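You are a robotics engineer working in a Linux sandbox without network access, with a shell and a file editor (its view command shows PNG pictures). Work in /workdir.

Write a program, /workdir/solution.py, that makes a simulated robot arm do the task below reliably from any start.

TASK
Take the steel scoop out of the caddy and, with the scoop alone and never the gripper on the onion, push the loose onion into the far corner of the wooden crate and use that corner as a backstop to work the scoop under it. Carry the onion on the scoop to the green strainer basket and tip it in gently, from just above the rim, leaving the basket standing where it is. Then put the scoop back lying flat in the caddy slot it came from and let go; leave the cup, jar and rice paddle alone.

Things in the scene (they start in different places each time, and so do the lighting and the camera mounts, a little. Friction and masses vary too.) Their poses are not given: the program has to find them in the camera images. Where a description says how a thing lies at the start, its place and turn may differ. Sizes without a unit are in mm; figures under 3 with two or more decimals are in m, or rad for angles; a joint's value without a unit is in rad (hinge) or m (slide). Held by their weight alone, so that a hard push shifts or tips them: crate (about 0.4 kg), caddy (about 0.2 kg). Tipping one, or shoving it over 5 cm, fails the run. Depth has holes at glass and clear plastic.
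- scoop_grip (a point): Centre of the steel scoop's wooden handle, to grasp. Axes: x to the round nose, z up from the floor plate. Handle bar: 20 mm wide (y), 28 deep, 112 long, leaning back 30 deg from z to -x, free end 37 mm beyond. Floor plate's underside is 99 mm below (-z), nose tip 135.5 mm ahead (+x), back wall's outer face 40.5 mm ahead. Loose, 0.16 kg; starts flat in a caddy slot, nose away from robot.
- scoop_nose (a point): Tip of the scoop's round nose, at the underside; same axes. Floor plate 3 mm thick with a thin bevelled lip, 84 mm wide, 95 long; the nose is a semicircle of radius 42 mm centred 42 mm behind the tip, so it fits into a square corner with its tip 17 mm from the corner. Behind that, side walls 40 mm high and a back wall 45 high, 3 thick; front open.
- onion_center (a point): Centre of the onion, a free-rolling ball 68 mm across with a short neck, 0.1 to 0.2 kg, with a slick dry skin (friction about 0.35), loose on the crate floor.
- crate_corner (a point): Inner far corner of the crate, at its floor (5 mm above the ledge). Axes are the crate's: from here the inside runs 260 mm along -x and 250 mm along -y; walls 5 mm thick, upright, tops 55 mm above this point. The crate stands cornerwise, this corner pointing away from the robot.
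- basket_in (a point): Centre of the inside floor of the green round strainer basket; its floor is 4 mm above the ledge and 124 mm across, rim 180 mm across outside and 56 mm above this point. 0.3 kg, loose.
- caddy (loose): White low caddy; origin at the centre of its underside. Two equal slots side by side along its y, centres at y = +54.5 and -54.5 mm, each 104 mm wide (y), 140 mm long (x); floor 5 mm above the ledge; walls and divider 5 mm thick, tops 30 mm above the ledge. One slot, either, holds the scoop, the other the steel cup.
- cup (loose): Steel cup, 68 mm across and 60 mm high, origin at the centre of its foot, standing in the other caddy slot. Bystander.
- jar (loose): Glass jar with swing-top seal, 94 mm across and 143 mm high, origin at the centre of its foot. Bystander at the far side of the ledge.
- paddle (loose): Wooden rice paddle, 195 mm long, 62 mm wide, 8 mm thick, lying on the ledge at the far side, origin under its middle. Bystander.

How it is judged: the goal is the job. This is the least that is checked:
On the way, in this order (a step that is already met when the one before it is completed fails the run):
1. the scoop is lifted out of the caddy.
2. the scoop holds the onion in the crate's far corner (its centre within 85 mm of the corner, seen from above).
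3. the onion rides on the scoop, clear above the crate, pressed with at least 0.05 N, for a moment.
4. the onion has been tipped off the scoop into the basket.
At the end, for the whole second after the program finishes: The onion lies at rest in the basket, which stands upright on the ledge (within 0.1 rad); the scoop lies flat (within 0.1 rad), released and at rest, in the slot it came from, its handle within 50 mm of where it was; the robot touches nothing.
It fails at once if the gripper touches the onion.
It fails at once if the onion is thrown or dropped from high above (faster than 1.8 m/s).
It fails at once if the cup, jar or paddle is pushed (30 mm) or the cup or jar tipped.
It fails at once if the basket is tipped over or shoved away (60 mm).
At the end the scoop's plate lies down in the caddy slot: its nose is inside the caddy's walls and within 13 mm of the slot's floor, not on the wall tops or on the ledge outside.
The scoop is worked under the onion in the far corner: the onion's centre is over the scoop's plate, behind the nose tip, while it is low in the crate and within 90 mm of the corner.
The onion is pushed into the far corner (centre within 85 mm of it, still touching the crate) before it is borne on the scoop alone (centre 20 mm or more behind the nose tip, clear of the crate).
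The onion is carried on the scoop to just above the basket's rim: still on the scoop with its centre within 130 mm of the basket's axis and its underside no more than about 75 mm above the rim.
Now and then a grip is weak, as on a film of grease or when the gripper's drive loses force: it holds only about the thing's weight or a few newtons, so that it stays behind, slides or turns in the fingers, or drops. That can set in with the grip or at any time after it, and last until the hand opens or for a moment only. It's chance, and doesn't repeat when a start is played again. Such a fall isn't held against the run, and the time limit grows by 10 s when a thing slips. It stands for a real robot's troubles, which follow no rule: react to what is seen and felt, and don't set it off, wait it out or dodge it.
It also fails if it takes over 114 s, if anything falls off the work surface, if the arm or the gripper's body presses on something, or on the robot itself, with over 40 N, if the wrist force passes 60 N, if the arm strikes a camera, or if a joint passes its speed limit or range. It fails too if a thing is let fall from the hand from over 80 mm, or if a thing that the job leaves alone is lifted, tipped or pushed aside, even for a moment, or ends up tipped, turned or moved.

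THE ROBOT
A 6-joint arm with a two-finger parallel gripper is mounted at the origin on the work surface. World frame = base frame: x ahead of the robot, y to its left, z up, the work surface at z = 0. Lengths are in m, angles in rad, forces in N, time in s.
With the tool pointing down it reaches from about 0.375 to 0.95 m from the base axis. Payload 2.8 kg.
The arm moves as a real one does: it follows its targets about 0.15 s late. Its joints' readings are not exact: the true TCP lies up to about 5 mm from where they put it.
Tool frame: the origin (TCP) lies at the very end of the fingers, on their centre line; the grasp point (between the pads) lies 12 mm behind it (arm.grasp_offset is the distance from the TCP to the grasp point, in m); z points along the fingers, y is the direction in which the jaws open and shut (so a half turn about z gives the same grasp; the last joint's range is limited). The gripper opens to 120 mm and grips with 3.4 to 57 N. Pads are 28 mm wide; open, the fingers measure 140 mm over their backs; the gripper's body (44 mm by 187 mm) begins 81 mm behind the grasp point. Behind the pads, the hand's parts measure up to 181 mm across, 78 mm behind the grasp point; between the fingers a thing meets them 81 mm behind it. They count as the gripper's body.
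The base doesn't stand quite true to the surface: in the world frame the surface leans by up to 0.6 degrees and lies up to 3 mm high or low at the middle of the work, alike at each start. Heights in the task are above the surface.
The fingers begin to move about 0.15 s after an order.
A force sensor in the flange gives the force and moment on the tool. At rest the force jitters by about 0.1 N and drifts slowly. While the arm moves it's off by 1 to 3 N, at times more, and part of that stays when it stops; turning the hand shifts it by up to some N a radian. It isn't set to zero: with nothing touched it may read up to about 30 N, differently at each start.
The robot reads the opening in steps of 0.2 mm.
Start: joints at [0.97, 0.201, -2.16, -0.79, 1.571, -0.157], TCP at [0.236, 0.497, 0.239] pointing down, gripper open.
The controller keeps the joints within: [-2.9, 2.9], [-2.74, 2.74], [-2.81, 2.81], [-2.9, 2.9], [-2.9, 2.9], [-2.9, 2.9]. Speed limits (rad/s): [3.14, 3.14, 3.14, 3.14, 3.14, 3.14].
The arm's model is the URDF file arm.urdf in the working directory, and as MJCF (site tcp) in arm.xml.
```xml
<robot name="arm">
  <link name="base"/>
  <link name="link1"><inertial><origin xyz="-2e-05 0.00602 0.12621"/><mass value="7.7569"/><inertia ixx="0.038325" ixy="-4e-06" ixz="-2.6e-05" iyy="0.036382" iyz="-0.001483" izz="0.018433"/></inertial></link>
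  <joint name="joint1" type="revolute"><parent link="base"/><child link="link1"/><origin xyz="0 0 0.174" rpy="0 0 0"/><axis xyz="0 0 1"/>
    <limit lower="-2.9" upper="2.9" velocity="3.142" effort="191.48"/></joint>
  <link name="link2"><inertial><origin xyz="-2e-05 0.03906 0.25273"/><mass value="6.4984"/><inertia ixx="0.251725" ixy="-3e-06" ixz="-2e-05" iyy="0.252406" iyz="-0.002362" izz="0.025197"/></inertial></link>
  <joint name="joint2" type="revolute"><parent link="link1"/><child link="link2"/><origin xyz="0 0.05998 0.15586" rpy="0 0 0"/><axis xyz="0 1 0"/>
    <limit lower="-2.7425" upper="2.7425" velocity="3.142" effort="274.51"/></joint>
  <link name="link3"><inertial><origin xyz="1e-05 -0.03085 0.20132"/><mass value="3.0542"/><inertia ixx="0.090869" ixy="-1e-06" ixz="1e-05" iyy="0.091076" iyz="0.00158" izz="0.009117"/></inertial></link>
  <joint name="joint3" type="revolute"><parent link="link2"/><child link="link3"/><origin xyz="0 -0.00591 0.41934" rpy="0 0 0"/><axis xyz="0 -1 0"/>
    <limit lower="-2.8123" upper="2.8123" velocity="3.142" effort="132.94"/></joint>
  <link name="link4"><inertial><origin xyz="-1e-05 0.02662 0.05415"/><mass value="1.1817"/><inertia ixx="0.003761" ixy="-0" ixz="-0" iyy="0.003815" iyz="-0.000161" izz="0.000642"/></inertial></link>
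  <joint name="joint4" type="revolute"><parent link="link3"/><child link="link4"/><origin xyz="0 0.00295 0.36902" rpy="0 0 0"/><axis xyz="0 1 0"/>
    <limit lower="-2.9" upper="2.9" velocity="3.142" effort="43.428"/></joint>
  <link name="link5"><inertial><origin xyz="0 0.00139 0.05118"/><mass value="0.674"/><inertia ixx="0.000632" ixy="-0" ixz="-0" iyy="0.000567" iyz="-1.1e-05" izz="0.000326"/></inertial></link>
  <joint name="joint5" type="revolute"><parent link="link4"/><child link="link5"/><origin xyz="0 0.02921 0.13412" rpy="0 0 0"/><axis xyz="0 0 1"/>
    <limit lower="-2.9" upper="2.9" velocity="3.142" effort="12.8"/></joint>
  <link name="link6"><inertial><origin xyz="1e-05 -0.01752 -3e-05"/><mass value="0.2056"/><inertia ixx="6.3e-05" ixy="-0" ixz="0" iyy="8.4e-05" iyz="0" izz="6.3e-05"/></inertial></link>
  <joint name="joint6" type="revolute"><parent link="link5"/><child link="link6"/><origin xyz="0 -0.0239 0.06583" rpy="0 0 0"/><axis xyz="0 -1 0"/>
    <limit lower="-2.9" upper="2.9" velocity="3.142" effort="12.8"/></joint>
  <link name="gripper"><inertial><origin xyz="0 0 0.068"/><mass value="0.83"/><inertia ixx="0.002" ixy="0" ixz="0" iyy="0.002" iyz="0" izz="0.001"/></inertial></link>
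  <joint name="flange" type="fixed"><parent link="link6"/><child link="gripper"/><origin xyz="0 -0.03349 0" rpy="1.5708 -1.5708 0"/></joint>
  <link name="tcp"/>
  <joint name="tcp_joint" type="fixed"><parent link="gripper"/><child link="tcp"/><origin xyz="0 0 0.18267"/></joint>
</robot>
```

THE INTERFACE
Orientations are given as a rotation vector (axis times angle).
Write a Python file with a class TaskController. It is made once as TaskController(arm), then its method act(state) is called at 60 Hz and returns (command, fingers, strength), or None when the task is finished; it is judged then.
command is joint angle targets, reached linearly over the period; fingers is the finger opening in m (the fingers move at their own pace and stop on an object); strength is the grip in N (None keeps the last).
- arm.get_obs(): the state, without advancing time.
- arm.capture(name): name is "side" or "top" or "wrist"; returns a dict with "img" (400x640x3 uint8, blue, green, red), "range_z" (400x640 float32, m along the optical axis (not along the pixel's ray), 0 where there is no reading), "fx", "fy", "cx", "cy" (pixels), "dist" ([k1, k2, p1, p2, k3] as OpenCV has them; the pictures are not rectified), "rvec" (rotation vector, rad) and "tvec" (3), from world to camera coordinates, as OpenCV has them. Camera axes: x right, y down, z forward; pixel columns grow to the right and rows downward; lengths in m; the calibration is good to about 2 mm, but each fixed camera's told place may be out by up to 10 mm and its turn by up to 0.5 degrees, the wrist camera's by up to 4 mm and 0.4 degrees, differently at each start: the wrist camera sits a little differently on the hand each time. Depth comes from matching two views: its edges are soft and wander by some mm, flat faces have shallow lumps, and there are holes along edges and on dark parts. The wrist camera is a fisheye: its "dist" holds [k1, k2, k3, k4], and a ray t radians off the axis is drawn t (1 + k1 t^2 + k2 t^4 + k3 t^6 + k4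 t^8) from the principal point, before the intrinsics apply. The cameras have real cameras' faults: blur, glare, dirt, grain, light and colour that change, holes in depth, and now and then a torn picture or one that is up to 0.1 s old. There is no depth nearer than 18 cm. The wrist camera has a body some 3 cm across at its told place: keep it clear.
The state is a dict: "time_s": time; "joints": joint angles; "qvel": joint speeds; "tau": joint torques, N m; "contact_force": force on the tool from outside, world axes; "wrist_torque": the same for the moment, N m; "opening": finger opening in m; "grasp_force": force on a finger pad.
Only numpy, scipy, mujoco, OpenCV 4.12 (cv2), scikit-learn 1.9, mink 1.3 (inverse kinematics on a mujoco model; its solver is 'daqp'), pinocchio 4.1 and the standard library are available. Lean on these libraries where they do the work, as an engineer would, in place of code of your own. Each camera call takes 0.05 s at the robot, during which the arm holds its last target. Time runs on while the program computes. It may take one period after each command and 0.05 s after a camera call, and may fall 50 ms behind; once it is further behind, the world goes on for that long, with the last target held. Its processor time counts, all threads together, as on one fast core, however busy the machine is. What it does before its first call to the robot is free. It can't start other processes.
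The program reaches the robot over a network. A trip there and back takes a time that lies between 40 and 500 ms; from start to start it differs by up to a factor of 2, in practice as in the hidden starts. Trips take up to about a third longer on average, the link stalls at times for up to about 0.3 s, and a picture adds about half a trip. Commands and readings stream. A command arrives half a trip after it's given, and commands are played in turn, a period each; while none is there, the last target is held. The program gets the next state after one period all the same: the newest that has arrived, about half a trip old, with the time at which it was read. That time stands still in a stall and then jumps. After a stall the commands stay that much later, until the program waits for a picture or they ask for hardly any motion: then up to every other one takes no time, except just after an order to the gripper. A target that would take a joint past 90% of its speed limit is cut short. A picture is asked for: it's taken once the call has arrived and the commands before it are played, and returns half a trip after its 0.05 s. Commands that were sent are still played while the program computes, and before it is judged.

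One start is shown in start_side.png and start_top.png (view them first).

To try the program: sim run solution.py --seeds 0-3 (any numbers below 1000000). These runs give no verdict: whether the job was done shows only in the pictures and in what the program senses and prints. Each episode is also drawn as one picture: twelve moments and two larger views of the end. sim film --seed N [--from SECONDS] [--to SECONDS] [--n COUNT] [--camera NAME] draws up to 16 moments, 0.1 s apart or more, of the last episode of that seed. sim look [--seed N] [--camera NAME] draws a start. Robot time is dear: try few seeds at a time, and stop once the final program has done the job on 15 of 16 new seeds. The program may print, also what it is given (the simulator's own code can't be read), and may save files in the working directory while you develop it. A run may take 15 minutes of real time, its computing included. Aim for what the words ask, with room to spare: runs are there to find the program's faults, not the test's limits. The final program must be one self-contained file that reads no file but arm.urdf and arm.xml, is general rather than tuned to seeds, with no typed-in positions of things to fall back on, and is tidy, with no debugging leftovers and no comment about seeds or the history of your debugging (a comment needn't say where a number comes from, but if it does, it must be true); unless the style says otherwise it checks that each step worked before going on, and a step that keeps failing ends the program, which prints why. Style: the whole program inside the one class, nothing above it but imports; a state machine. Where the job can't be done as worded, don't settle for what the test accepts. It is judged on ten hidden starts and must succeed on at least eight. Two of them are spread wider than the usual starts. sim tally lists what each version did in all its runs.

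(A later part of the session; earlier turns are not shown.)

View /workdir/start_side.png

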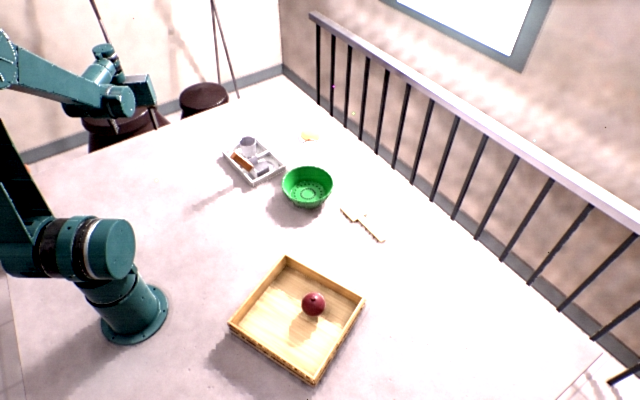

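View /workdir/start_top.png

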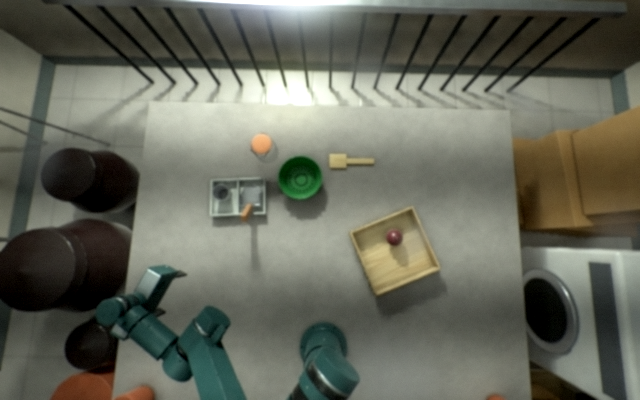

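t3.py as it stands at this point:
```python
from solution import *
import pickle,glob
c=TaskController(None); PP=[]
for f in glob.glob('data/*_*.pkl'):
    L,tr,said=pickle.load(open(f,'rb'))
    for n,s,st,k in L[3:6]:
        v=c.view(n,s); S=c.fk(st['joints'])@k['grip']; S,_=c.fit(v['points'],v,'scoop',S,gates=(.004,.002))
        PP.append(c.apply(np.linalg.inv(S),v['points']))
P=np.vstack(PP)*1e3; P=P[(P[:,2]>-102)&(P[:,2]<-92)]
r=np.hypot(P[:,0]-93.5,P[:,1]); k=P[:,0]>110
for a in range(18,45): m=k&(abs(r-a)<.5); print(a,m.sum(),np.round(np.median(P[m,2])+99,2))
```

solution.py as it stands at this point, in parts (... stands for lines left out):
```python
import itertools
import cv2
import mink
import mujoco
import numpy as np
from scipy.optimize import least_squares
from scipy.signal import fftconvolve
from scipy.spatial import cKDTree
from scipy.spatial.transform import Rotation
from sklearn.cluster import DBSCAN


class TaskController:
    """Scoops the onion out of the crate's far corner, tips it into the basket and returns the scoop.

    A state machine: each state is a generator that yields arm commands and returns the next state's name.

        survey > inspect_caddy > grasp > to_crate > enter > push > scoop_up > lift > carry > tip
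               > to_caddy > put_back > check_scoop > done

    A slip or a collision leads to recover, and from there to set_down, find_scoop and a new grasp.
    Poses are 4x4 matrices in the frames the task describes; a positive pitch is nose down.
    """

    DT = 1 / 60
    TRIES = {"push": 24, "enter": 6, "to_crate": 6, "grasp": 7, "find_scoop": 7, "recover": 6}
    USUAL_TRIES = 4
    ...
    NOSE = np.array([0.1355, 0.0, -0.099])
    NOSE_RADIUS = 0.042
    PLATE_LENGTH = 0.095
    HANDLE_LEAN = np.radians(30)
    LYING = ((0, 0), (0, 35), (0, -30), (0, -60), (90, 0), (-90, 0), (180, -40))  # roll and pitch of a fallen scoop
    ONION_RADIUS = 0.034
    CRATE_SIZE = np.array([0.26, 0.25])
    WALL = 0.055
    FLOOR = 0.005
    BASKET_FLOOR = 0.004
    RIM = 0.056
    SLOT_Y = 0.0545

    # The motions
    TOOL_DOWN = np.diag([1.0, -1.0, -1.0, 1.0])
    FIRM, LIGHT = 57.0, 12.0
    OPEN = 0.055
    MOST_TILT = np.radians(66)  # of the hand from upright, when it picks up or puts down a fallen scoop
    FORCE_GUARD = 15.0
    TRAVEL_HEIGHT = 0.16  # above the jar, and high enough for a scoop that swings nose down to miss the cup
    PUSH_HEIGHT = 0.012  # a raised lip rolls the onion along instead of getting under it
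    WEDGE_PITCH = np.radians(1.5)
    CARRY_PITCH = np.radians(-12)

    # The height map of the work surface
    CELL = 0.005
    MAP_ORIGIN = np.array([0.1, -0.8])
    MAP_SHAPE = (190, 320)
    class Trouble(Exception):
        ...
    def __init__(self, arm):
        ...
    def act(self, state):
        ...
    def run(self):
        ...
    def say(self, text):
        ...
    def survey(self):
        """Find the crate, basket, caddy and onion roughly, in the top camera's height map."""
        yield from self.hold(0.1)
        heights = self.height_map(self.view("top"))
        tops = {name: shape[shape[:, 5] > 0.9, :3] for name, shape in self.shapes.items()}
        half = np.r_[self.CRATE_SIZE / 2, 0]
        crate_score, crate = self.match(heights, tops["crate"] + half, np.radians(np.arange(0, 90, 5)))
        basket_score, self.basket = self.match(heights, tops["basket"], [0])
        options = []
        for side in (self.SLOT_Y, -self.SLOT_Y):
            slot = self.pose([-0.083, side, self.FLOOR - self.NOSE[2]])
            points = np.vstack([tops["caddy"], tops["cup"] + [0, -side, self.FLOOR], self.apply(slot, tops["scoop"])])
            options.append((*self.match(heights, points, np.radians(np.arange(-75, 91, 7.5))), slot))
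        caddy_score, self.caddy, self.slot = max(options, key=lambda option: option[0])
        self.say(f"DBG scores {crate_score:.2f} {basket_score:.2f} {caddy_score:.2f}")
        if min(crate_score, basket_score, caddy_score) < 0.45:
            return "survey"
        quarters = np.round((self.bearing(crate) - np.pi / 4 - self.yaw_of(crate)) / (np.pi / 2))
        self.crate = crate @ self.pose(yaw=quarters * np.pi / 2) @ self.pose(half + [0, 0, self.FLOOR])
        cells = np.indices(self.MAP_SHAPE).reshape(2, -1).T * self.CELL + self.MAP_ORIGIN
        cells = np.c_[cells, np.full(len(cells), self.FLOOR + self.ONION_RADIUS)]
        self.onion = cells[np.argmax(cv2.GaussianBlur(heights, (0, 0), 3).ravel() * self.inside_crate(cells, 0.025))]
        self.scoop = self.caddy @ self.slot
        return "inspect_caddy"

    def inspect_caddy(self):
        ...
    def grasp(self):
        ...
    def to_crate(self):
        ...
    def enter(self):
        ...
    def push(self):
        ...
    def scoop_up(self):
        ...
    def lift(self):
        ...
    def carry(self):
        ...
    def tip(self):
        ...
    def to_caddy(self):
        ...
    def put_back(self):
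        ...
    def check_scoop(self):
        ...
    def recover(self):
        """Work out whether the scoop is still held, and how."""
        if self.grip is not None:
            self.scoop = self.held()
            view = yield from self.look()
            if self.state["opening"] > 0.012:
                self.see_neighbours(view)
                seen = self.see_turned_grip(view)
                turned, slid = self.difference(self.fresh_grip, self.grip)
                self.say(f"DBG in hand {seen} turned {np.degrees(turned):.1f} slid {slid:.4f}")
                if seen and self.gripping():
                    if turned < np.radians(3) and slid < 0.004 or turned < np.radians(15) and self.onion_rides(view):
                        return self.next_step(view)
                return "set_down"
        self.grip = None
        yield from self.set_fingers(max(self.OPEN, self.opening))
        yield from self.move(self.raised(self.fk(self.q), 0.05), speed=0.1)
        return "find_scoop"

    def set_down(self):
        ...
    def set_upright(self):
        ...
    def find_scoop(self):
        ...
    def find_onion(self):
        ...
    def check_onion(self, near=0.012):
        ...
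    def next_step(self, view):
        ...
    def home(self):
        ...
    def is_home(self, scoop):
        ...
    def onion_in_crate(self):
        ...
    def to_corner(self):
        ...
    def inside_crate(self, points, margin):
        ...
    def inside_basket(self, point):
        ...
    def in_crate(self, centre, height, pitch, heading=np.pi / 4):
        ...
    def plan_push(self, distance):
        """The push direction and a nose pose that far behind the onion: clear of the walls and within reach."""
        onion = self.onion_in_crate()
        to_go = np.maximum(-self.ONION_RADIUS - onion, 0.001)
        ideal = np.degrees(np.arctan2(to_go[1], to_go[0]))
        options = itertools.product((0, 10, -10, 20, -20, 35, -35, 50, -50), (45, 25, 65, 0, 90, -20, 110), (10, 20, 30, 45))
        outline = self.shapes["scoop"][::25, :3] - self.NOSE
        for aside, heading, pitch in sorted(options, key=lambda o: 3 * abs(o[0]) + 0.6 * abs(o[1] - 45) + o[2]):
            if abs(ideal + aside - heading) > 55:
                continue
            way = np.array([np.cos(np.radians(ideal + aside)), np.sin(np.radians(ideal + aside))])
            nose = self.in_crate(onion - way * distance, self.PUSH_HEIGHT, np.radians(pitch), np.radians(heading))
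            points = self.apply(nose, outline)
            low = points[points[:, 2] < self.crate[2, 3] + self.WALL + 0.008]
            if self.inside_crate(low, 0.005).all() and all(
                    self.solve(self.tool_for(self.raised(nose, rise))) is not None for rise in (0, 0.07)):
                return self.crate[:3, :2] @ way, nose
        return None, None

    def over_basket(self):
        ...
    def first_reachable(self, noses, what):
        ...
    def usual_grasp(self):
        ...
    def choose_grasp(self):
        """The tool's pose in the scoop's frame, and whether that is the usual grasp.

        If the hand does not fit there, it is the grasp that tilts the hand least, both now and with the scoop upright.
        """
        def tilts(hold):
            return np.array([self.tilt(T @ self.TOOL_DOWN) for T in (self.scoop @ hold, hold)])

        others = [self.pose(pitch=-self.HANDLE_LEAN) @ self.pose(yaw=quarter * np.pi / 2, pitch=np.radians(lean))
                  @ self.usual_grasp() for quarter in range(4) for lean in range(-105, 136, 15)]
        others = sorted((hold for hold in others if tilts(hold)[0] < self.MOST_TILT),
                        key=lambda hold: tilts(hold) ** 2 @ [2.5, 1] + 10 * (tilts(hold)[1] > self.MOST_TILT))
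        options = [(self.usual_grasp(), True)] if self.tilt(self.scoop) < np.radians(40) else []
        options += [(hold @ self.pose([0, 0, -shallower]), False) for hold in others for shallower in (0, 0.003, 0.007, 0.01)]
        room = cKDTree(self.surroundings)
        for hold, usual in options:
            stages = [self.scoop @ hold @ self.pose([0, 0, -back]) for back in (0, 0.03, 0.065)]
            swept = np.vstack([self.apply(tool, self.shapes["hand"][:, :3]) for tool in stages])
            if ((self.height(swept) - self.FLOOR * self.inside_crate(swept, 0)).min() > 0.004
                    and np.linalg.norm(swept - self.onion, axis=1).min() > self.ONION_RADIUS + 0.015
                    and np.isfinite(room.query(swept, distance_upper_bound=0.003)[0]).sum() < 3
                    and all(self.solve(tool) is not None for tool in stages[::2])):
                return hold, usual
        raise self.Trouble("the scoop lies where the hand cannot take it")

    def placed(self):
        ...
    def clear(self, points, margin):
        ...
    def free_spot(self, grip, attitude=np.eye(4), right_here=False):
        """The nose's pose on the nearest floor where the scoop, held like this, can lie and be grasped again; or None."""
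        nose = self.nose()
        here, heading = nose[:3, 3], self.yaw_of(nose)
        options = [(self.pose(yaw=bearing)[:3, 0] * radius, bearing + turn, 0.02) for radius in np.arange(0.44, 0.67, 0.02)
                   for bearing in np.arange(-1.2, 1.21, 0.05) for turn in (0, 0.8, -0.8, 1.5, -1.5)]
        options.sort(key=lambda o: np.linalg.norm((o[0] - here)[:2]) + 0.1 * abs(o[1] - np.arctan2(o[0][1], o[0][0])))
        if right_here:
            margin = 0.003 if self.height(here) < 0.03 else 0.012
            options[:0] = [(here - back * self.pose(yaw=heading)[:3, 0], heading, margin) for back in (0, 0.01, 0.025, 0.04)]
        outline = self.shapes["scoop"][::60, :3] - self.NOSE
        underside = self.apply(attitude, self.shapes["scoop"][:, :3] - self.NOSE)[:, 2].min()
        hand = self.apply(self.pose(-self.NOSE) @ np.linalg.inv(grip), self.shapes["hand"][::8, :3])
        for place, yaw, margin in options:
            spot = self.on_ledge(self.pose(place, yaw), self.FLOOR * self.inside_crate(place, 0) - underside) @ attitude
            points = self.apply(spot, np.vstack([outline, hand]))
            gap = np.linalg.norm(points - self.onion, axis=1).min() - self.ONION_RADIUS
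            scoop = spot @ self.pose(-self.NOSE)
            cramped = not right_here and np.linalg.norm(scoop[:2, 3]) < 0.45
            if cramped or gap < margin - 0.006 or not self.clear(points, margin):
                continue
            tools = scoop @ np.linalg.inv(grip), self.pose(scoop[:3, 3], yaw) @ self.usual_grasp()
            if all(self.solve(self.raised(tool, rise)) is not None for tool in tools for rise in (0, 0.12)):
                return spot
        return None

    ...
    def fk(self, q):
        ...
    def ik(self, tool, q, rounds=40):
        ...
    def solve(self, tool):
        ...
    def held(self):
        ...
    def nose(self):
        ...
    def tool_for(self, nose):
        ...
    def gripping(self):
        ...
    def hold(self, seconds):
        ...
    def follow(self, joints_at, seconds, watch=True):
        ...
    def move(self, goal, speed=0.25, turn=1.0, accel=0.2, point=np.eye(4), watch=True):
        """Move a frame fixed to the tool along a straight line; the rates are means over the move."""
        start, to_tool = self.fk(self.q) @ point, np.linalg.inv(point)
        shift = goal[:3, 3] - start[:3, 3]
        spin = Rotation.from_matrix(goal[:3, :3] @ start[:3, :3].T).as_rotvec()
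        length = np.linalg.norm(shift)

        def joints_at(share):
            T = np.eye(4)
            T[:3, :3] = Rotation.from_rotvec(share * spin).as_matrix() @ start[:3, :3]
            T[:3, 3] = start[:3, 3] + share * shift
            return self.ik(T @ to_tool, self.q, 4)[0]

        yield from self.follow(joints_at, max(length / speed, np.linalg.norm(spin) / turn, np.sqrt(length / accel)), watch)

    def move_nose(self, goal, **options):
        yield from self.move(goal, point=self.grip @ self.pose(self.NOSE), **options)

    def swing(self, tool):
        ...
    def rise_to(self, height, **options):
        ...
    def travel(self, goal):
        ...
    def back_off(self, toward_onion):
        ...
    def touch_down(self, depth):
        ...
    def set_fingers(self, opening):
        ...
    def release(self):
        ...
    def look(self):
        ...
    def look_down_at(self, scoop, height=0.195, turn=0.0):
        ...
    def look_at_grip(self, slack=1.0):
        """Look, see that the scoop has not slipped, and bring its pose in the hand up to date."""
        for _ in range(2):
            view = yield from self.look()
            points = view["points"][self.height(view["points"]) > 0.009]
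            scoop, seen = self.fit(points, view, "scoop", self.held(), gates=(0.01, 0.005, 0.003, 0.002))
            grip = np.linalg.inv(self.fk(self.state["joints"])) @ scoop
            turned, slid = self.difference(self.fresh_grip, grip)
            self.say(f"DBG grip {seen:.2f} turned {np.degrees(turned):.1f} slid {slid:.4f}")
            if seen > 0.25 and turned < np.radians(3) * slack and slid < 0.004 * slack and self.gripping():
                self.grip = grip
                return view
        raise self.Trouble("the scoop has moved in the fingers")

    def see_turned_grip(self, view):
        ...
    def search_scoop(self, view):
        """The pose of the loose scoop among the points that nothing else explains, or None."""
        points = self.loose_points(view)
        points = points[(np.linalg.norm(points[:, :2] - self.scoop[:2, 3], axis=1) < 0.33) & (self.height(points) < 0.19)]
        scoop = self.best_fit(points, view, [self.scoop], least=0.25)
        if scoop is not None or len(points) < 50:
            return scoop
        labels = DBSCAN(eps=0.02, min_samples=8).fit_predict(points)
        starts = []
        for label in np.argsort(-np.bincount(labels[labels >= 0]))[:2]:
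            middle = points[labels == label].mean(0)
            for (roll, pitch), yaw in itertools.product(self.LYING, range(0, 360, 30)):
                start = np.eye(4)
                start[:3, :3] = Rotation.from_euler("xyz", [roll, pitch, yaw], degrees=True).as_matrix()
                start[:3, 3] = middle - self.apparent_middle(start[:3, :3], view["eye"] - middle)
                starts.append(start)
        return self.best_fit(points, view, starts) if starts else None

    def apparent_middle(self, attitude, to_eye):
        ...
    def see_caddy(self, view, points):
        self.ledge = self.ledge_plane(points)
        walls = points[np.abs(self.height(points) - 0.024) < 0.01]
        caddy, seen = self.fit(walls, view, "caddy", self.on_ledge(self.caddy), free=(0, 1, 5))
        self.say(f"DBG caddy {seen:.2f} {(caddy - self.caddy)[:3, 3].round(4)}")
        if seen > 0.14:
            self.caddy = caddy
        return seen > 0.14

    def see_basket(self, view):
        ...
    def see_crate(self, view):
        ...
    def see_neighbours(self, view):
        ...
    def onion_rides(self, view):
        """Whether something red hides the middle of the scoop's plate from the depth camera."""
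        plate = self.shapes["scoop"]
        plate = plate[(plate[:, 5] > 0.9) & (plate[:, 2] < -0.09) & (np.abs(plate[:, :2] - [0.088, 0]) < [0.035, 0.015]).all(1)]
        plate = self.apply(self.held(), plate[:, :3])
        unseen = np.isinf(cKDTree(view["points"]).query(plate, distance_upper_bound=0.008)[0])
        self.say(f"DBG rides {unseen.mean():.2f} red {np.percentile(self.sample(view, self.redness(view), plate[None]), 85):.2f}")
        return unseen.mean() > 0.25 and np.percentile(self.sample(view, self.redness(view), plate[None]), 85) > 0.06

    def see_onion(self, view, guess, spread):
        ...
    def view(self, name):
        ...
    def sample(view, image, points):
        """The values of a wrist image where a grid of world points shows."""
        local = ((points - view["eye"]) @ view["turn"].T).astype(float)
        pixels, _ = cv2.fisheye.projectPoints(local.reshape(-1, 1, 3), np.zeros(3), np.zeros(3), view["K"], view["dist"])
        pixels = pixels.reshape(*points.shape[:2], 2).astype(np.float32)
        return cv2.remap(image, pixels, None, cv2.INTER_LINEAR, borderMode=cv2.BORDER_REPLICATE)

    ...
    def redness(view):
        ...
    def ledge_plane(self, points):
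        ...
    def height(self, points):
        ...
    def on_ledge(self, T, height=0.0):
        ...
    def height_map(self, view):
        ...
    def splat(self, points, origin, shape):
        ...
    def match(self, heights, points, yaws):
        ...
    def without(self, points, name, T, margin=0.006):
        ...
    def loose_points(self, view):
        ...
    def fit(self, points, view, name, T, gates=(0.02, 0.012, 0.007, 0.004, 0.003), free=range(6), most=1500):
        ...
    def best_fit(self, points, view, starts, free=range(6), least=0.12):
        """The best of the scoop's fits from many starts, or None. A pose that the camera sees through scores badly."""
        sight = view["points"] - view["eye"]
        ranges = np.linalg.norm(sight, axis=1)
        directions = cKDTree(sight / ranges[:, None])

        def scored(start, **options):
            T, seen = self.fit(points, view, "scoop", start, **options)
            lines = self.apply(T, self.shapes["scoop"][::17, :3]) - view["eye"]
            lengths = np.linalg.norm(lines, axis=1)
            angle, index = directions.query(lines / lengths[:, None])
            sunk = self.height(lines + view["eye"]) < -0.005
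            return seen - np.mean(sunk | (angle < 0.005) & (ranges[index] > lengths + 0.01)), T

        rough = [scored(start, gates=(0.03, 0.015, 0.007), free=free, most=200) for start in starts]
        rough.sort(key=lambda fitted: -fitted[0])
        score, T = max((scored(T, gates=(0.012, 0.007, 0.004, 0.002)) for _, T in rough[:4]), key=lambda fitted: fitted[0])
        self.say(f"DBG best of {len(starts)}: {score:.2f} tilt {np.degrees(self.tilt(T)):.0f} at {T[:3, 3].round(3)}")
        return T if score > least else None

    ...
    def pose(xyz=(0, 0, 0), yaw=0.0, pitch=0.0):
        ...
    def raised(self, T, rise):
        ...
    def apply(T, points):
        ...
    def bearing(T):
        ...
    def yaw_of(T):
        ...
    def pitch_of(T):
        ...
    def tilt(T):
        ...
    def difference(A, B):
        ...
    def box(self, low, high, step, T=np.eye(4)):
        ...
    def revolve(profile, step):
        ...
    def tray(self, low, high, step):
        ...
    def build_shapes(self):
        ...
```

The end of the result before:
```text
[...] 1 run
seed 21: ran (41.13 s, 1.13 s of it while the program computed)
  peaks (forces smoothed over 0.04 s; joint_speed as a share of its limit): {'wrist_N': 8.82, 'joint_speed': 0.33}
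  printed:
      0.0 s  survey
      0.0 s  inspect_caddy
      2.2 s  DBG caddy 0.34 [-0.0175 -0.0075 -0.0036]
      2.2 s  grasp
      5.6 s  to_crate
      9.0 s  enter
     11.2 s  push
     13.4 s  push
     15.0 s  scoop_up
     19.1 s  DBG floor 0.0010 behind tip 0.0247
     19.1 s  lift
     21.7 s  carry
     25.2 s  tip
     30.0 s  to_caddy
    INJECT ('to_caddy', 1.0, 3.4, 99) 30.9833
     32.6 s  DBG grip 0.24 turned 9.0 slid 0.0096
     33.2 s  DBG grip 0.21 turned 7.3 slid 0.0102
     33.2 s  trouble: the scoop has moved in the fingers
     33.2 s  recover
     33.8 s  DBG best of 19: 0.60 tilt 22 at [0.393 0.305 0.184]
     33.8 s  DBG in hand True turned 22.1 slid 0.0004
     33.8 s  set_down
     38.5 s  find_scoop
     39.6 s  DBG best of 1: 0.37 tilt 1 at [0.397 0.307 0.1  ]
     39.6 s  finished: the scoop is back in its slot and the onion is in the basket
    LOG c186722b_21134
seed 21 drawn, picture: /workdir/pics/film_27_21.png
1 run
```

```bash
cd /workdir; python - <<'E'
s=open('solution.py').read()
def rep(a,b):
    global s
    assert s.count(a)==1,a
    s=s.replace(a,b)
rep("if seen > 0.25 and turned","if seen > 0.32 and turned")
rep("""                if seen and self.gripping():
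                    if turned < np.radians(3) and slid < 0.004 or turned < np.radians(15) and self.onion_rides(view):
                        return self.next_step(view)
""","""                askew, _ = self.difference(np.linalg.inv(self.usual_grasp()), self.grip)
                unmoved = turned < self.SLIP_TURN and slid < self.SLIP_SLIDE and askew < np.radians(10)
                if seen and self.gripping() and (unmoved or askew < np.radians(15) and self.onion_rides(view)):
                    self.fresh_grip = self.grip
                    return self.next_step(view)
""")
rep("turned < np.radians(3) * slack and slid < 0.004 * slack","turned < self.SLIP_TURN * slack and slid < self.SLIP_SLIDE * slack")
rep("""    FORCE_GUARD =""","""    SLIP_TURN, SLIP_SLIDE = np.radians(3), 0.004
    FORCE_GUARD =""")
rep("""        options = [(self.usual_grasp(), True)] if self.tilt(self.scoop) < np.radians(40) else []
""","""        options = [(self.pose(pitch=np.radians(lean)) @ self.usual_grasp(), True)
                   for lean in (0, 7) if self.tilt(self.scoop) < np.radians(40)]
""")
open('solution.py','w').write(s)
E
cat > t7.py <<'E'
from solution import *
import pickle,glob,time,sys
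class A:
    grasp_offset=.0115
    def capture(a,n): return a.shot
arm=A(); c=TaskController(arm); c.say=lambda t:None; rng=np.random.default_rng(0); R={}
def pert(T,d,y):
    a=rng.uniform(0,6.28); return c.pose([d*np.cos(a),d*np.sin(a),rng.uniform(-.01,.01)])@T@c.pose(yaw=rng.choice([-y,y]))
for f in sorted(glob.glob('data/*_*.pkl'))[::2]:
    L,tr,said=pickle.load(open(f,'rb')); done=set()
    for i,(n,s,st,k) in enumerate(L[:-1]):
        if n!='wrist': continue
        state=[t for tt,t in said if tt<st['time_s']-.05 and ' ' not in t][-1]; nx=L[i+1][3]
        if state in done or state not in('inspect_caddy','to_crate','carry'): continue
        done.add(state); arm.shot=s; v=c.view(n); c.state=st; c.grip=k.get('grip'); c.ledge=nx['ledge']; c.onion=nx['onion'].copy()
        for d in(.02,.03,.04):
          for r in range(3):
            if state=='inspect_caddy': c.caddy=pert(nx['caddy'],d,.1); ok=c.see_caddy(v,v['points']); e=c.difference(c.caddy,nx['caddy'])
            elif state=='carry': c.basket=pert(nx['basket'],d,0); ok=c.see_basket(v); e=c.difference(c.basket,nx['basket'])
            else:
                h=c.pose([-.13,-.125,0]); c.crate=c.on_ledge(pert(nx['crate']@h,d,.07)@np.linalg.inv(h),.005); c.onion=nx['onion'].copy()
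                try: ok=c.see_crate(v)
                except c.Trouble: ok=False
                e=c.difference(c.crate,nx['crate'])
            R.setdefault((state,d),[]).append('good' if ok and e[1]<.003 else 'WRONG' if ok else 'rej')
for k,r in R.items(): print(k,{x:r.count(x) for x in set(r)})
E
OMP_NUM_THREADS=1 python t7.py
```

```text
('inspect_caddy', 0.02) {'good': 39}
('inspect_caddy', 0.03) {'good': 39}
('inspect_caddy', 0.04) {'WRONG': 32, 'rej': 7}
('to_crate', 0.02) {'good': 39}
('to_crate', 0.03) {'good': 39}
('to_crate', 0.04) {'WRONG': 5, 'good': 34}
('carry', 0.02) {'good': 36}
('carry', 0.03) {'good': 36}
('carry', 0.04) {'rej': 1, 'good': 35}
```

```bash
cd /workdir; python - <<'E'
s=open('solution.py').read()
def rep(a,b):
    global s
    assert s.count(a)==1,a
    s=s.replace(a,b)
rep("""self.on_ledge(self.caddy), free=(0, 1, 5))
        self.say""","""self.on_ledge(self.caddy),
                               gates=(0.035, 0.02, 0.012, 0.007, 0.003), free=(0, 1, 5))
        self.say""")
open('solution.py','w').write(s)
E
OMP_NUM_THREADS=1 python t7.py | head -3; cp solution.py with_dbg.py; grep -v 'DBG' with_dbg.py > solution.py; awk 'length>120{print FILENAME": "NR": "length}' solution.py; sed -n 1,400p solution.py
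```

```text
('inspect_caddy', 0.02) {'good': 39}
('inspect_caddy', 0.03) {'good': 39}
('inspect_caddy', 0.04) {'good': 39}
solution.py: 73: 122
solution.py: 449: 125
solution.py: 495: 126
solution.py: 516: 122
solution.py: 519: 123
solution.py: 524: 125
solution.py: 616: 123
solution.py: 736: 122
solution.py: 805: 128
solution.py: 869: 121
solution.py: 986: 123
import itertools

import cv2
import mink
import mujoco
import numpy as np
from scipy.optimize import least_squares
from scipy.signal import fftconvolve
from scipy.spatial import cKDTree
from scipy.spatial.transform import Rotation
from sklearn.cluster import DBSCAN


class TaskController:
    """Scoops the onion out of the crate's far corner, tips it into the basket and returns the scoop.

    A state machine: each state is a generator that yields arm commands and returns the next state's name.

        survey > inspect_caddy > grasp > to_crate > enter > push > scoop_up > lift > carry > tip
               > to_caddy > put_back > check_scoop > done

    A slip or a collision leads to recover, and from there to set_down, find_scoop and a new grasp.
    Poses are 4x4 matrices in the frames the task describes; a positive pitch is nose down.
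    """

    DT = 1 / 60
    TRIES = {"push": 24, "enter": 6, "to_crate": 6, "grasp": 7, "find_scoop": 7, "recover": 6}
    USUAL_TRIES = 4

    # The things
    NOSE = np.array([0.1355, 0.0, -0.099])
    NOSE_RADIUS = 0.042
    PLATE_LENGTH = 0.095
    HANDLE_LEAN = np.radians(30)
    LYING = ((0, 0), (0, 35), (0, -30), (0, -60), (90, 0), (-90, 0), (180, -40))  # roll and pitch of a fallen scoop
    ONION_RADIUS = 0.034
    CRATE_SIZE = np.array([0.26, 0.25])
    WALL = 0.055
    FLOOR = 0.005
    BASKET_FLOOR = 0.004
    RIM = 0.056
    SLOT_Y = 0.0545

    # The motions
    TOOL_DOWN = np.diag([1.0, -1.0, -1.0, 1.0])
    FIRM, LIGHT = 57.0, 12.0
    OPEN = 0.055
    MOST_TILT = np.radians(66)  # of the hand from upright, when it picks up or puts down a fallen scoop
    SLIP_TURN, SLIP_SLIDE = np.radians(3), 0.004
    FORCE_GUARD = 15.0
    TRAVEL_HEIGHT = 0.16  # above the jar, and high enough for a scoop that swings nose down to miss the cup
    PUSH_HEIGHT = 0.012  # a raised lip rolls the onion along instead of getting under it
    WEDGE_PITCH = np.radians(1.5)
    CARRY_PITCH = np.radians(-12)

    # The height map of the work surface
    CELL = 0.005
    MAP_ORIGIN = np.array([0.1, -0.8])
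    MAP_SHAPE = (190, 320)

    class Trouble(Exception):
        """The step under way cannot go on."""

    def __init__(self, arm):
        cv2.setNumThreads(1)
        self.arm = arm
        model = mujoco.MjModel.from_xml_path("arm.xml")
        self.robot = mink.Configuration(model)
        self.reach_task = mink.FrameTask("tcp", "site", position_cost=1.0, orientation_cost=0.3)
        self.limits = [mink.ConfigurationLimit(model, min_distance_from_limits=0.025)]
        self.shapes = self.build_shapes()
        floors = {"crate": 0.002, "caddy": self.FLOOR + 0.002}
        self.trees = {name: cKDTree(shape[shape[:, 2] > floors.get(name, -1), :3]) for name, shape in self.shapes.items()}
        self.rays = {}
        self.opening, self.strength = 0.12, self.FIRM
        self.grip = None  # the scoop's pose in the tool frame while it is held
        self.outcome = None  # what became of the onion, once that is settled
        self.visits = {}
        self.steps = self.run()

    def act(self, state):
        self.state = state
        return next(self.steps, None)

    def run(self):
        self.q = np.array(self.state["joints"])
        self.posture = self.q.copy()
        name, last_trouble = "survey", "its check was not met"
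        while name != "done":
            self.visits[name] = self.visits.get(name, 0) + 1
            if self.visits[name] > self.TRIES.get(name, self.USUAL_TRIES):
                self.say(f"giving up: '{name}' keeps failing ({last_trouble})")
                return
            self.say(name)
            try:
                name = yield from getattr(self, name)()
            except self.Trouble as trouble:
                last_trouble = f"last trouble in '{name}': {trouble}"
                self.say(f"trouble: {trouble}")
                name = "recover"
        self.say(f"finished: the scoop is back in its slot and {self.outcome}")

    def say(self, text):
        print(f"{self.state['time_s']:5.1f} s  {text}")

    # ------------------------------------------------------------------ the job

    def survey(self):
        """Find the crate, basket, caddy and onion roughly, in the top camera's height map."""
        yield from self.hold(0.1)
        heights = self.height_map(self.view("top"))
        tops = {name: shape[shape[:, 5] > 0.9, :3] for name, shape in self.shapes.items()}
        half = np.r_[self.CRATE_SIZE / 2, 0]
        crate_score, crate = self.match(heights, tops["crate"] + half, np.radians(np.arange(0, 90, 5)))
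        basket_score, self.basket = self.match(heights, tops["basket"], [0])
        options = []
        for side in (self.SLOT_Y, -self.SLOT_Y):
            slot = self.pose([-0.083, side, self.FLOOR - self.NOSE[2]])
            points = np.vstack([tops["caddy"], tops["cup"] + [0, -side, self.FLOOR], self.apply(slot, tops["scoop"])])
            options.append((*self.match(heights, points, np.radians(np.arange(-75, 91, 7.5))), slot))
        caddy_score, self.caddy, self.slot = max(options, key=lambda option: option[0])
        if min(crate_score, basket_score, caddy_score) < 0.45:
            return "survey"
        quarters = np.round((self.bearing(crate) - np.pi / 4 - self.yaw_of(crate)) / (np.pi / 2))
        self.crate = crate @ self.pose(yaw=quarters * np.pi / 2) @ self.pose(half + [0, 0, self.FLOOR])
        cells = np.indices(self.MAP_SHAPE).reshape(2, -1).T * self.CELL + self.MAP_ORIGIN
        cells = np.c_[cells, np.full(len(cells), self.FLOOR + self.ONION_RADIUS)]
        self.onion = cells[np.argmax(cv2.GaussianBlur(heights, (0, 0), 3).ravel() * self.inside_crate(cells, 0.025))]
        self.scoop = self.caddy @ self.slot
        return "inspect_caddy"

    def inspect_caddy(self):
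        """Measure the caddy and the scoop closely with the wrist camera."""
        view = yield from self.look_down_at(self.scoop)
        if not self.see_caddy(view, view["points"]):
            return "inspect_caddy"
        above_walls = view["points"][self.height(view["points"]) > 0.034]
        scoop, seen = self.fit(above_walls, view, "scoop", self.caddy @ self.slot, free=(0, 1, 5))
        if seen < 0.2:
            return "inspect_caddy"
        self.scoop = scoop
        self.basket = self.on_ledge(self.basket, self.BASKET_FLOOR)
        self.surroundings = self.without(view["points"], "scoop", scoop)
        return "grasp"

    def grasp(self):
        """Take the scoop by its handle, lift it a little and see that it came along."""
        hold, usual = self.choose_grasp()
        tool = self.scoop @ hold
        before = tool @ self.pose([0, 0, -0.065])
        self.opening, self.strength = self.OPEN, self.FIRM
        yield from self.swing(self.raised(before, 0 if self.tilt(self.scoop) < 0.2 else 0.06))
        yield from self.move(before)
        yield from self.move(tool, speed=0.1)
        yield from self.hold(0.15)
        yield from self.set_fingers(0.0)
        if not self.gripping():
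            yield from self.release()
            return "find_scoop"
        self.grip = np.linalg.inv(hold)
        self.fresh_grip = self.grip
        yield from self.move(self.raised(tool, 0.045), speed=0.08)
        if not usual:
            return "set_upright"
        view = yield from self.look_at_grip(slack=2.5)
        self.fresh_grip = self.grip
        return self.next_step(view)

    def to_crate(self):
        """Hover behind the onion and measure it and the crate."""
        heading = self.yaw_of(self.crate) + np.pi / 4
        spot = self.pose([*self.onion[:2], self.TRAVEL_HEIGHT], heading) @ self.pose([-0.045, 0, 0])
        hovers = (spot @ self.pose(pitch=np.radians(pitch)) for pitch in (10, 20, 30, 40))
        yield from self.travel(self.first_reachable(hovers, "the crate"))
        view = yield from self.look_at_grip()
        self.ledge = self.ledge_plane(view["points"])
        self.crate = self.on_ledge(self.crate, self.FLOOR)
        return "enter" if self.see_crate(view) else "find_onion"

    def enter(self):
        """Lower the scoop into the crate behind the onion."""
        _, start = self.plan_push(self.NOSE_RADIUS + self.ONION_RADIUS + 0.008)
        if start is None:
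            self.outcome = "the job is NOT done: the scoop cannot get behind the onion where it lies"
            return "to_caddy"
        above = self.raised(start, self.WALL + 0.015)
        yield from self.rise_to(above[2, 3])
        yield from self.move_nose(above)
        yield from self.move_nose(start, speed=0.08)
        return (yield from self.check_onion())

    def push(self):
        """Roll the onion one step toward the far corner, then look where it went."""
        touching = self.NOSE_RADIUS + np.sqrt(self.PUSH_HEIGHT * (2 * self.ONION_RADIUS - self.PUSH_HEIGHT))
        way, start = self.plan_push(touching + 0.004)
        from_nose = self.onion - self.apply(self.nose(), [-self.NOSE_RADIUS, 0, 0])
        from_nose = np.r_[from_nose[:2], 0] / np.linalg.norm(from_nose[:2])
        if start is None or way @ from_nose < np.cos(np.radians(45)):
            yield from self.back_off(from_nose)
            return "enter"
        step = np.clip(self.to_corner() - 0.002, 0, 0.035)
        yield from self.move_nose(start, speed=0.06, turn=0.4)
        centre = self.apply(np.linalg.inv(self.crate) @ start, [-self.NOSE_RADIUS, 0, 0])[:2]
        shift = np.minimum(way @ self.crate[:3, :2] * (step + 0.004), -self.NOSE_RADIUS - 0.003 - centre)
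        yield from self.move_nose(self.pose(self.crate[:3, :2] @ shift) @ start, speed=0.03)
        # After a push all the way, the onion's neck may be what keeps it a little out of the corner.
        return (yield from self.check_onion(near=0.012 if step > 0.02 else 0.02))

    def scoop_up(self):
        """Drive the flat lip along the floor under the cornered onion.

        The stroke is brisk so that the crate's inertia backs the onion up: its friction alone may not.
        """
        diagonal = np.sqrt([0.5, 0.5])
        run_up = diagonal * (self.onion_in_crate() @ diagonal - self.NOSE_RADIUS - 0.04)
        corner = -np.ones(2) * (self.NOSE_RADIUS + 0.002)
        yield from self.move_nose(self.in_crate(run_up, 0.005, self.WEDGE_PITCH), speed=0.03, turn=0.3)
        yield from self.touch_down(0.01)
        floor = (np.linalg.inv(self.crate) @ self.nose())[2, 3]
        yield from self.move_nose(self.in_crate(corner, floor - 0.001, self.WEDGE_PITCH), speed=0.16, accel=2.0)
        view = yield from self.look()
        if not self.see_crate(view):
            raise self.Trouble("the onion is not in the corner")
        behind_tip = -self.apply(np.linalg.inv(self.nose()), self.onion)[0]
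        if behind_tip < 0.002:
            yield from self.back_off(self.nose()[:3, 0])
            return (yield from self.check_onion())
        if behind_tip < 0.018:  # the crate gave way a little: follow it
            yield from self.move_nose(self.in_crate(corner, floor + 0.001, self.WEDGE_PITCH), speed=0.03)
        return "lift"

    def lift(self):
        """Raise the nose so that the onion rolls to the back wall, then lift it above the crate."""
        nose = self.nose()
        flat = self.pose(nose[:3, 3], self.yaw_of(nose))
        rise = 0.006 - self.PLATE_LENGTH * np.sin(self.CARRY_PITCH)
        cradled = flat @ self.pose([-0.003, 0, rise], pitch=self.CARRY_PITCH)
        yield from self.move_nose(self.raised(flat, 0.004), turn=0.3)
        yield from self.move_nose(cradled, turn=0.25)
        above = flat @ self.pose([-0.015, 0, 0], pitch=self.CARRY_PITCH)
        above[2, 3] = max(cradled[2, 3], self.crate[2, 3] + self.WALL + rise + 0.015)
        yield from self.move_nose(above, speed=0.07)
        view = yield from self.look_at_grip()
        return "carry" if self.onion_rides(view) else "to_crate"

    def carry(self):
        """Bring the onion over the basket, just above the rim, and measure the basket."""
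        yield from self.move_nose(self.over_basket(), speed=0.15, turn=0.7)
        view = yield from self.look_at_grip()
        if not self.onion_rides(view):
            return "find_onion"
        return "tip" if self.see_basket(view) else "carry"

    def tip(self):
        """Tilt the scoop slowly until the onion rolls off. The nose stays above the onion, which overtops the rim."""
        ready = self.over_basket()
        yield from self.move_nose(ready, speed=0.06)
        for pitch, above_rim in ((0, 0.012), (12, 0.012), (24, 0.02), (38, 0.02)):
            spot = [*ready[:2, 3], self.basket[2, 3] + self.RIM + above_rim]
            yield from self.move_nose(self.pose(spot, self.yaw_of(ready), np.radians(pitch)), turn=0.25)
            if pitch > 20 and not self.onion_rides((yield from self.look())):
                break
        else:
            return "tip"
        yield from self.move_nose(self.raised(self.nose() @ self.pose([-0.03, 0, 0]), 0.07), speed=0.12)
        view = yield from self.look_at_grip()
        self.see_basket(view)
        onion = self.see_onion(view, self.apply(self.basket, [0, 0, self.ONION_RADIUS]), 0.1)
        if onion is None or not self.inside_basket(onion):
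            return "find_onion"
        self.onion, self.outcome = onion, "the onion is in the basket"
        return "to_caddy"

    def to_caddy(self):
        """Hover over the scoop's slot and measure the caddy again."""
        yield from self.travel(self.raised(self.home(), 0.085))
        view = yield from self.look_at_grip()
        return "put_back" if self.see_caddy(view, self.without(view["points"], "scoop", self.held())) else "to_caddy"

    def put_back(self):
        """Lower the scoop until the slot's floor bears it, and let go."""
        yield from self.move_nose(self.raised(self.home(), 0.04), speed=0.1)
        yield from self.move_nose(self.raised(self.home(), 0.005), speed=0.05)
        yield from self.touch_down(0.011)
        yield from self.release()
        return "check_scoop"

    def check_scoop(self):
        """See that the scoop lies flat in its slot."""
        view = yield from self.look()
        scoop, seen = self.fit(self.loose_points(view), view, "scoop", self.scoop)
        return "done" if seen > 0.2 and self.is_home(scoop) else "find_scoop"

    # ------------------------------------------------------------------ when things go wrong

    def recover(self):
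        """Work out whether the scoop is still held, and how."""
        if self.grip is not None:
            self.scoop = self.held()
            view = yield from self.look()
            if self.state["opening"] > 0.012:
                self.see_neighbours(view)
                seen = self.see_turned_grip(view)
                turned, slid = self.difference(self.fresh_grip, self.grip)
                askew, _ = self.difference(np.linalg.inv(self.usual_grasp()), self.grip)
                unmoved = turned < self.SLIP_TURN and slid < self.SLIP_SLIDE and askew < np.radians(10)
                if seen and self.gripping() and (unmoved or askew < np.radians(15) and self.onion_rides(view)):
                    self.fresh_grip = self.grip
                    return self.next_step(view)
                return "set_down"
        self.grip = None
        yield from self.set_fingers(max(self.OPEN, self.opening))
        yield from self.move(self.raised(self.fk(self.q), 0.05), speed=0.1)
        return "find_scoop"

    def set_down(self):
        """Lay a scoop that has slipped flat on the nearest free floor, to take hold of it afresh."""
        nose, spot = self.nose(), self.home()
        if np.linalg.norm((spot - nose)[:2, 3]) > 0.12:
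            spot = self.free_spot(np.linalg.inv(self.usual_grasp()), right_here=True)
        if spot is None:
            raise self.Trouble("there is no free place for the scoop")
        shift = np.r_[spot[:2, 3] - nose[:2, 3], 0]
        outline = self.apply(self.held(), self.shapes["scoop"][::40, :3])
        straight = all(self.clear(outline + share * shift, 0.003) for share in np.linspace(0.1, 1, 10))
        if np.linalg.norm(shift) > 0.005 and (not straight or abs(self.yaw_of(np.linalg.inv(nose) @ spot)) > 0.15):
            yield from self.rise_to(0.085, watch=False)
            above = self.pose([*spot[:2, 3], self.nose()[2, 3]], self.yaw_of(spot), self.pitch_of(self.nose()))
            yield from self.move_nose(above, speed=0.15, watch=False)
            self.see_turned_grip((yield from self.look()))
        pitch = max(self.pitch_of(self.nose()), 0)
        standing = spot @ self.pose(pitch=pitch)
        yield from self.move_nose(self.raised(standing, 0.01), speed=0.08, watch=False)
        free = self.state["contact_force"][2]
        yield from self.move_nose(standing, speed=0.02, watch=False)
        # The hand keeps its attitude and follows the handle's arc about the nose; the handle turns between the pads.
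        for remaining in np.linspace(pitch, 0, int(pitch / 0.3 / self.DT) + 2):
            tool = self.fk(self.q)
            scoop = spot @ self.pose(pitch=remaining) @ self.pose(-self.NOSE)
            tool[:3, 3] += scoop[:3, 3] - self.apply(tool, self.grip[:3, 3])
            self.q, _ = self.ik(tool, self.q, 4)
            self.grip = np.linalg.inv(tool) @ scoop
            if self.state["contact_force"][2] > free + 3:
                self.strength = self.LIGHT
            yield from self.hold(self.DT)
        yield from self.hold(0.3)
        yield from self.release()
        return "find_scoop"

    def set_upright(self):
        """Stand a scoop that was picked up askew flat on free floor; if the hand cannot, move it to where it can."""
        spot = None
        if self.tilt(np.linalg.inv(self.grip) @ self.TOOL_DOWN) < self.MOST_TILT:
            spot = self.free_spot(self.grip)
        if spot is None:
            as_it_lies = self.pose(yaw=-self.bearing(self.scoop)) @ self.scoop
            as_it_lies[:3, 3] = 0
            spot = self.free_spot(self.grip, attitude=as_it_lies)
        if spot is None:
            raise self.Trouble("there is no free place for the scoop")
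        yield from self.move(self.raised(self.fk(self.q), 0.08), speed=0.12)
        yield from self.swing(self.tool_for(self.raised(spot, 0.12)))
        yield from self.move_nose(self.raised(spot, 0.008), speed=0.1)
        yield from self.touch_down(0.016)
        yield from self.release()
        return "find_scoop"

    def find_scoop(self):
        """Find the loose scoop, however it lies, around where it was last known."""
        found = False
        for turn in (0, 0.9, -0.9):
            view = yield from self.look_down_at(self.scoop, 0.22, 0 if found else turn)
            self.see_neighbours(view)
            scoop = self.search_scoop(view)
            found = scoop is not None
            if found:
                moved = np.linalg.norm((scoop - self.scoop)[:2, 3])
                self.scoop, self.surroundings = scoop, self.without(view["points"], "scoop", scoop)
                if moved < 0.03:
                    return "done" if self.outcome and self.is_home(scoop) else "grasp"
        return "grasp" if found else "find_scoop"

    def find_onion(self):
        """Move the arm aside and look for the onion with the top camera."""
        yield from self.travel(self.raised(self.home(), self.TRAVEL_HEIGHT))
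        yield from self.hold(0.3)
        view = self.view("top")
        cloud = view["cloud"]
        possible = (np.abs(self.height(cloud) - 0.05) < 0.04) & (cloud[..., 0] > 0.15) & (np.abs(cloud[..., 1]) < 0.7)
        redness = cv2.blur(self.redness(view) * possible, (9, 9))
        _, peak, _, (col, row) = cv2.minMaxLoc(redness)
        if peak < 0.15:
            return "find_onion"
        ray = view["rays"][row, col]
        self.onion = view["eye"] + ray * (self.FLOOR + self.ONION_RADIUS - view["eye"][2]) / ray[2]
        if self.inside_crate(self.onion, 0.0):
            return "to_crate"
        self.outcome = ("the onion is in the basket" if self.inside_basket(self.onion)
                        else "the job is NOT done: the onion has fallen outside the crate and the basket")
        return "to_caddy"
```

```bash
cd /workdir; python - <<'E'
s=open('solution.py').read()
def rep(a,b):
    global s
    assert s.count(a)==1,a
    s=s.replace(a,b)
rep("""-1), :3]) for name, shape in self.shapes.items()}""","""-1), :3])
                      for name, shape in self.shapes.items()}""")
rep("""        options = itertools.product((0, 10, -10, 20, -20, 35, -35, 50, -50), (45, 25, 65, 0, 90, -20, 110), (10, 20, 30, 45))
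""","""        options = itertools.product((0, 10, -10, 20, -20, 35, -35, 50, -50), (45, 25, 65, 0, 90, -20, 110),
                                    (10, 20, 30, 45))
""")
rep("""False) for hold in others for shallower in""","""False)
                    for hold in others for shallower in""")
rep("""The nose's pose on the nearest floor where the scoop, held like this, can lie and be grasped again; or None.""","""The nose's pose on the nearest floor where the scoop, so held, can lie and be grasped again; or None.""")
rep("""        options = [(self.pose(yaw=bearing)[:3, 0] * radius, bearing + turn, 0.02) for radius in np.arange(0.44, 0.67, 0.02)
                   for bearing in np.arange(-1.2, 1.21, 0.05) for turn in (0, 0.8, -0.8, 1.5, -1.5)]""","""        options = [(self.pose(yaw=bearing)[:3, 0] * radius, bearing + turn, 0.02)
                   for radius in np.arange(0.44, 0.67, 0.02) for bearing in np.arange(-1.2, 1.21, 0.05)
                   for turn in (0, 0.8, -0.8, 1.5, -1.5)]""")
rep("""            options[:0] = [(here - back * self.pose(yaw=heading)[:3, 0], heading, margin) for back in (0, 0.01, 0.025, 0.04)]""","""            ahead = self.pose(yaw=heading)[:3, 0]
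            options[:0] = [(here - back * ahead, heading, margin) for back in (0, 0.01, 0.025, 0.04)]""")
rep("""        yield from self.follow(joints_at, max(length / speed, np.linalg.norm(spin) / turn, np.sqrt(length / accel)), watch)""","""        seconds = max(length / speed, np.linalg.norm(spin) / turn, np.sqrt(length / accel))
        yield from self.follow(joints_at, seconds, watch)""")
rep("""        points = points[(np.linalg.norm(points[:, :2] - self.scoop[:2, 3], axis=1) < 0.33) & (self.height(points) < 0.19)]""","""        nearby = np.linalg.norm(points[:, :2] - self.scoop[:2, 3], axis=1) < 0.33
        points = points[nearby & (self.height(points) < 0.19)]""")
rep("""        plate = plate[(plate[:, 5] > 0.9) & (plate[:, 2] < -0.09) & (np.abs(plate[:, :2] - [0.088, 0]) < [0.035, 0.015]).all(1)]
        plate = self.apply(self.held(), plate[:, :3])""","""        middle = (plate[:, 5] > 0.9) & (np.abs(plate[:, :3] - [0.088, 0, -0.096]) < [0.035, 0.015, 0.001]).all(1)
        plate = self.apply(self.held(), plate[middle, :3])""")
rep("""        pixels, _ = cv2.fisheye.projectPoints(local.reshape(-1, 1, 3), np.zeros(3), np.zeros(3), view["K"], view["dist"])""","""        zero = np.zeros(3)
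        pixels, _ = cv2.fisheye.projectPoints(local.reshape(-1, 1, 3), zero, zero, view["K"], view["dist"])""")
rep("""        score, T = max((scored(T, gates=(0.012, 0.007, 0.004, 0.002)) for _, T in rough[:4]), key=lambda fitted: fitted[0])""","""        fine = [scored(T, gates=(0.012, 0.007, 0.004, 0.002)) for _, T in rough[:4]]
        score, T = max(fine, key=lambda fitted: fitted[0])""")
rep("""        name, last_trouble = "survey", "its check was not met\"""","""        name, last_trouble = "survey", "its check is not met\"""")
open('solution.py','w').write(s)
E
awk 'length>120{print FILENAME": "NR": "length}' solution.py; md5sum solution.py; sim run solution.py --seeds 101-108 > r1.txt; grep -E "seed|peaks|trouble|finished|giving|rror|find_|recover" r1.txt
```

```text
c1aae5e6c2796b55606d5bc198568e4d  solution.py
seed 101: ran (39.51 s, 0.58 s of it while the program computed)
  peaks (forces smoothed over 0.04 s; joint_speed as a share of its limit): {'wrist_N': 7.47, 'joint_speed': 0.35}
     38.1 s  finished: the scoop is back in its slot and the onion is in the basket
seed 102: ran (42.73 s, 0.59 s of it while the program computed)
  peaks (forces smoothed over 0.04 s; joint_speed as a share of its limit): {'wrist_N': 7.54, 'joint_speed': 0.36}
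     31.8 s  find_onion
     41.3 s  finished: the scoop is back in its slot and the onion is in the basket
seed 103: ran (39.47 s, 0.61 s of it while the program computed)
  peaks (forces smoothed over 0.04 s; joint_speed as a share of its limit): {'wrist_N': 7.69, 'joint_speed': 0.41}
     38.1 s  finished: the scoop is back in its slot and the onion is in the basket
seed 104: ran (39.91 s, 0.58 s of it while the program computed)
  peaks (forces smoothed over 0.04 s; joint_speed as a share of its limit): {'wrist_N': 6.14, 'joint_speed': 0.31}
     38.5 s  finished: the scoop is back in its slot and the onion is in the basket
seed 105: ran (41.33 s, 0.56 s of it while the program computed)
  peaks (forces smoothed over 0.04 s; joint_speed as a share of its limit): {'wrist_N': 7.33, 'joint_speed': 0.33}
     39.9 s  finished: the scoop is back in its slot and the onion is in the basket
seed 106: ran (41.73 s, 0.6 s of it while the program computed)
  peaks (forces smoothed over 0.04 s; joint_speed as a share of its limit): {'wrist_N': 8.71, 'joint_speed': 0.42}
     40.3 s  finished: the scoop is back in its slot and the onion is in the basket
seed 107: ran (42.28 s, 0.66 s of it while the program computed)
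  peaks (forces smoothed over 0.04 s; joint_speed as a share of its limit): {'wrist_N': 7.96, 'joint_speed': 0.33}
     40.9 s  finished: the scoop is back in its slot and the onion is in the basket
seed 108: ran (41.63 s, 0.63 s of it while the program computed)
  peaks (forces smoothed over 0.04 s; joint_speed as a share of its limit): {'wrist_N': 7.43, 'joint_speed': 0.35}
     40.3 s  finished: the scoop is back in its slot and the onion is in the basket
seed 101 drawn, picture: /workdir/pics/film_35_101.png
seed 102 drawn, picture: /workdir/pics/film_35_102.png
seed 103 drawn, picture: /workdir/pics/film_35_103.png
seed 104 drawn, picture: /workdir/pics/film_35_104.png
seed 105 drawn, picture: /workdir/pics/film_35_105.png
seed 106 drawn, picture: /workdir/pics/film_35_106.png
seed 107 drawn, picture: /workdir/pics/film_35_107.png
seed 108 drawn, picture: /workdir/pics/film_35_108.png
```

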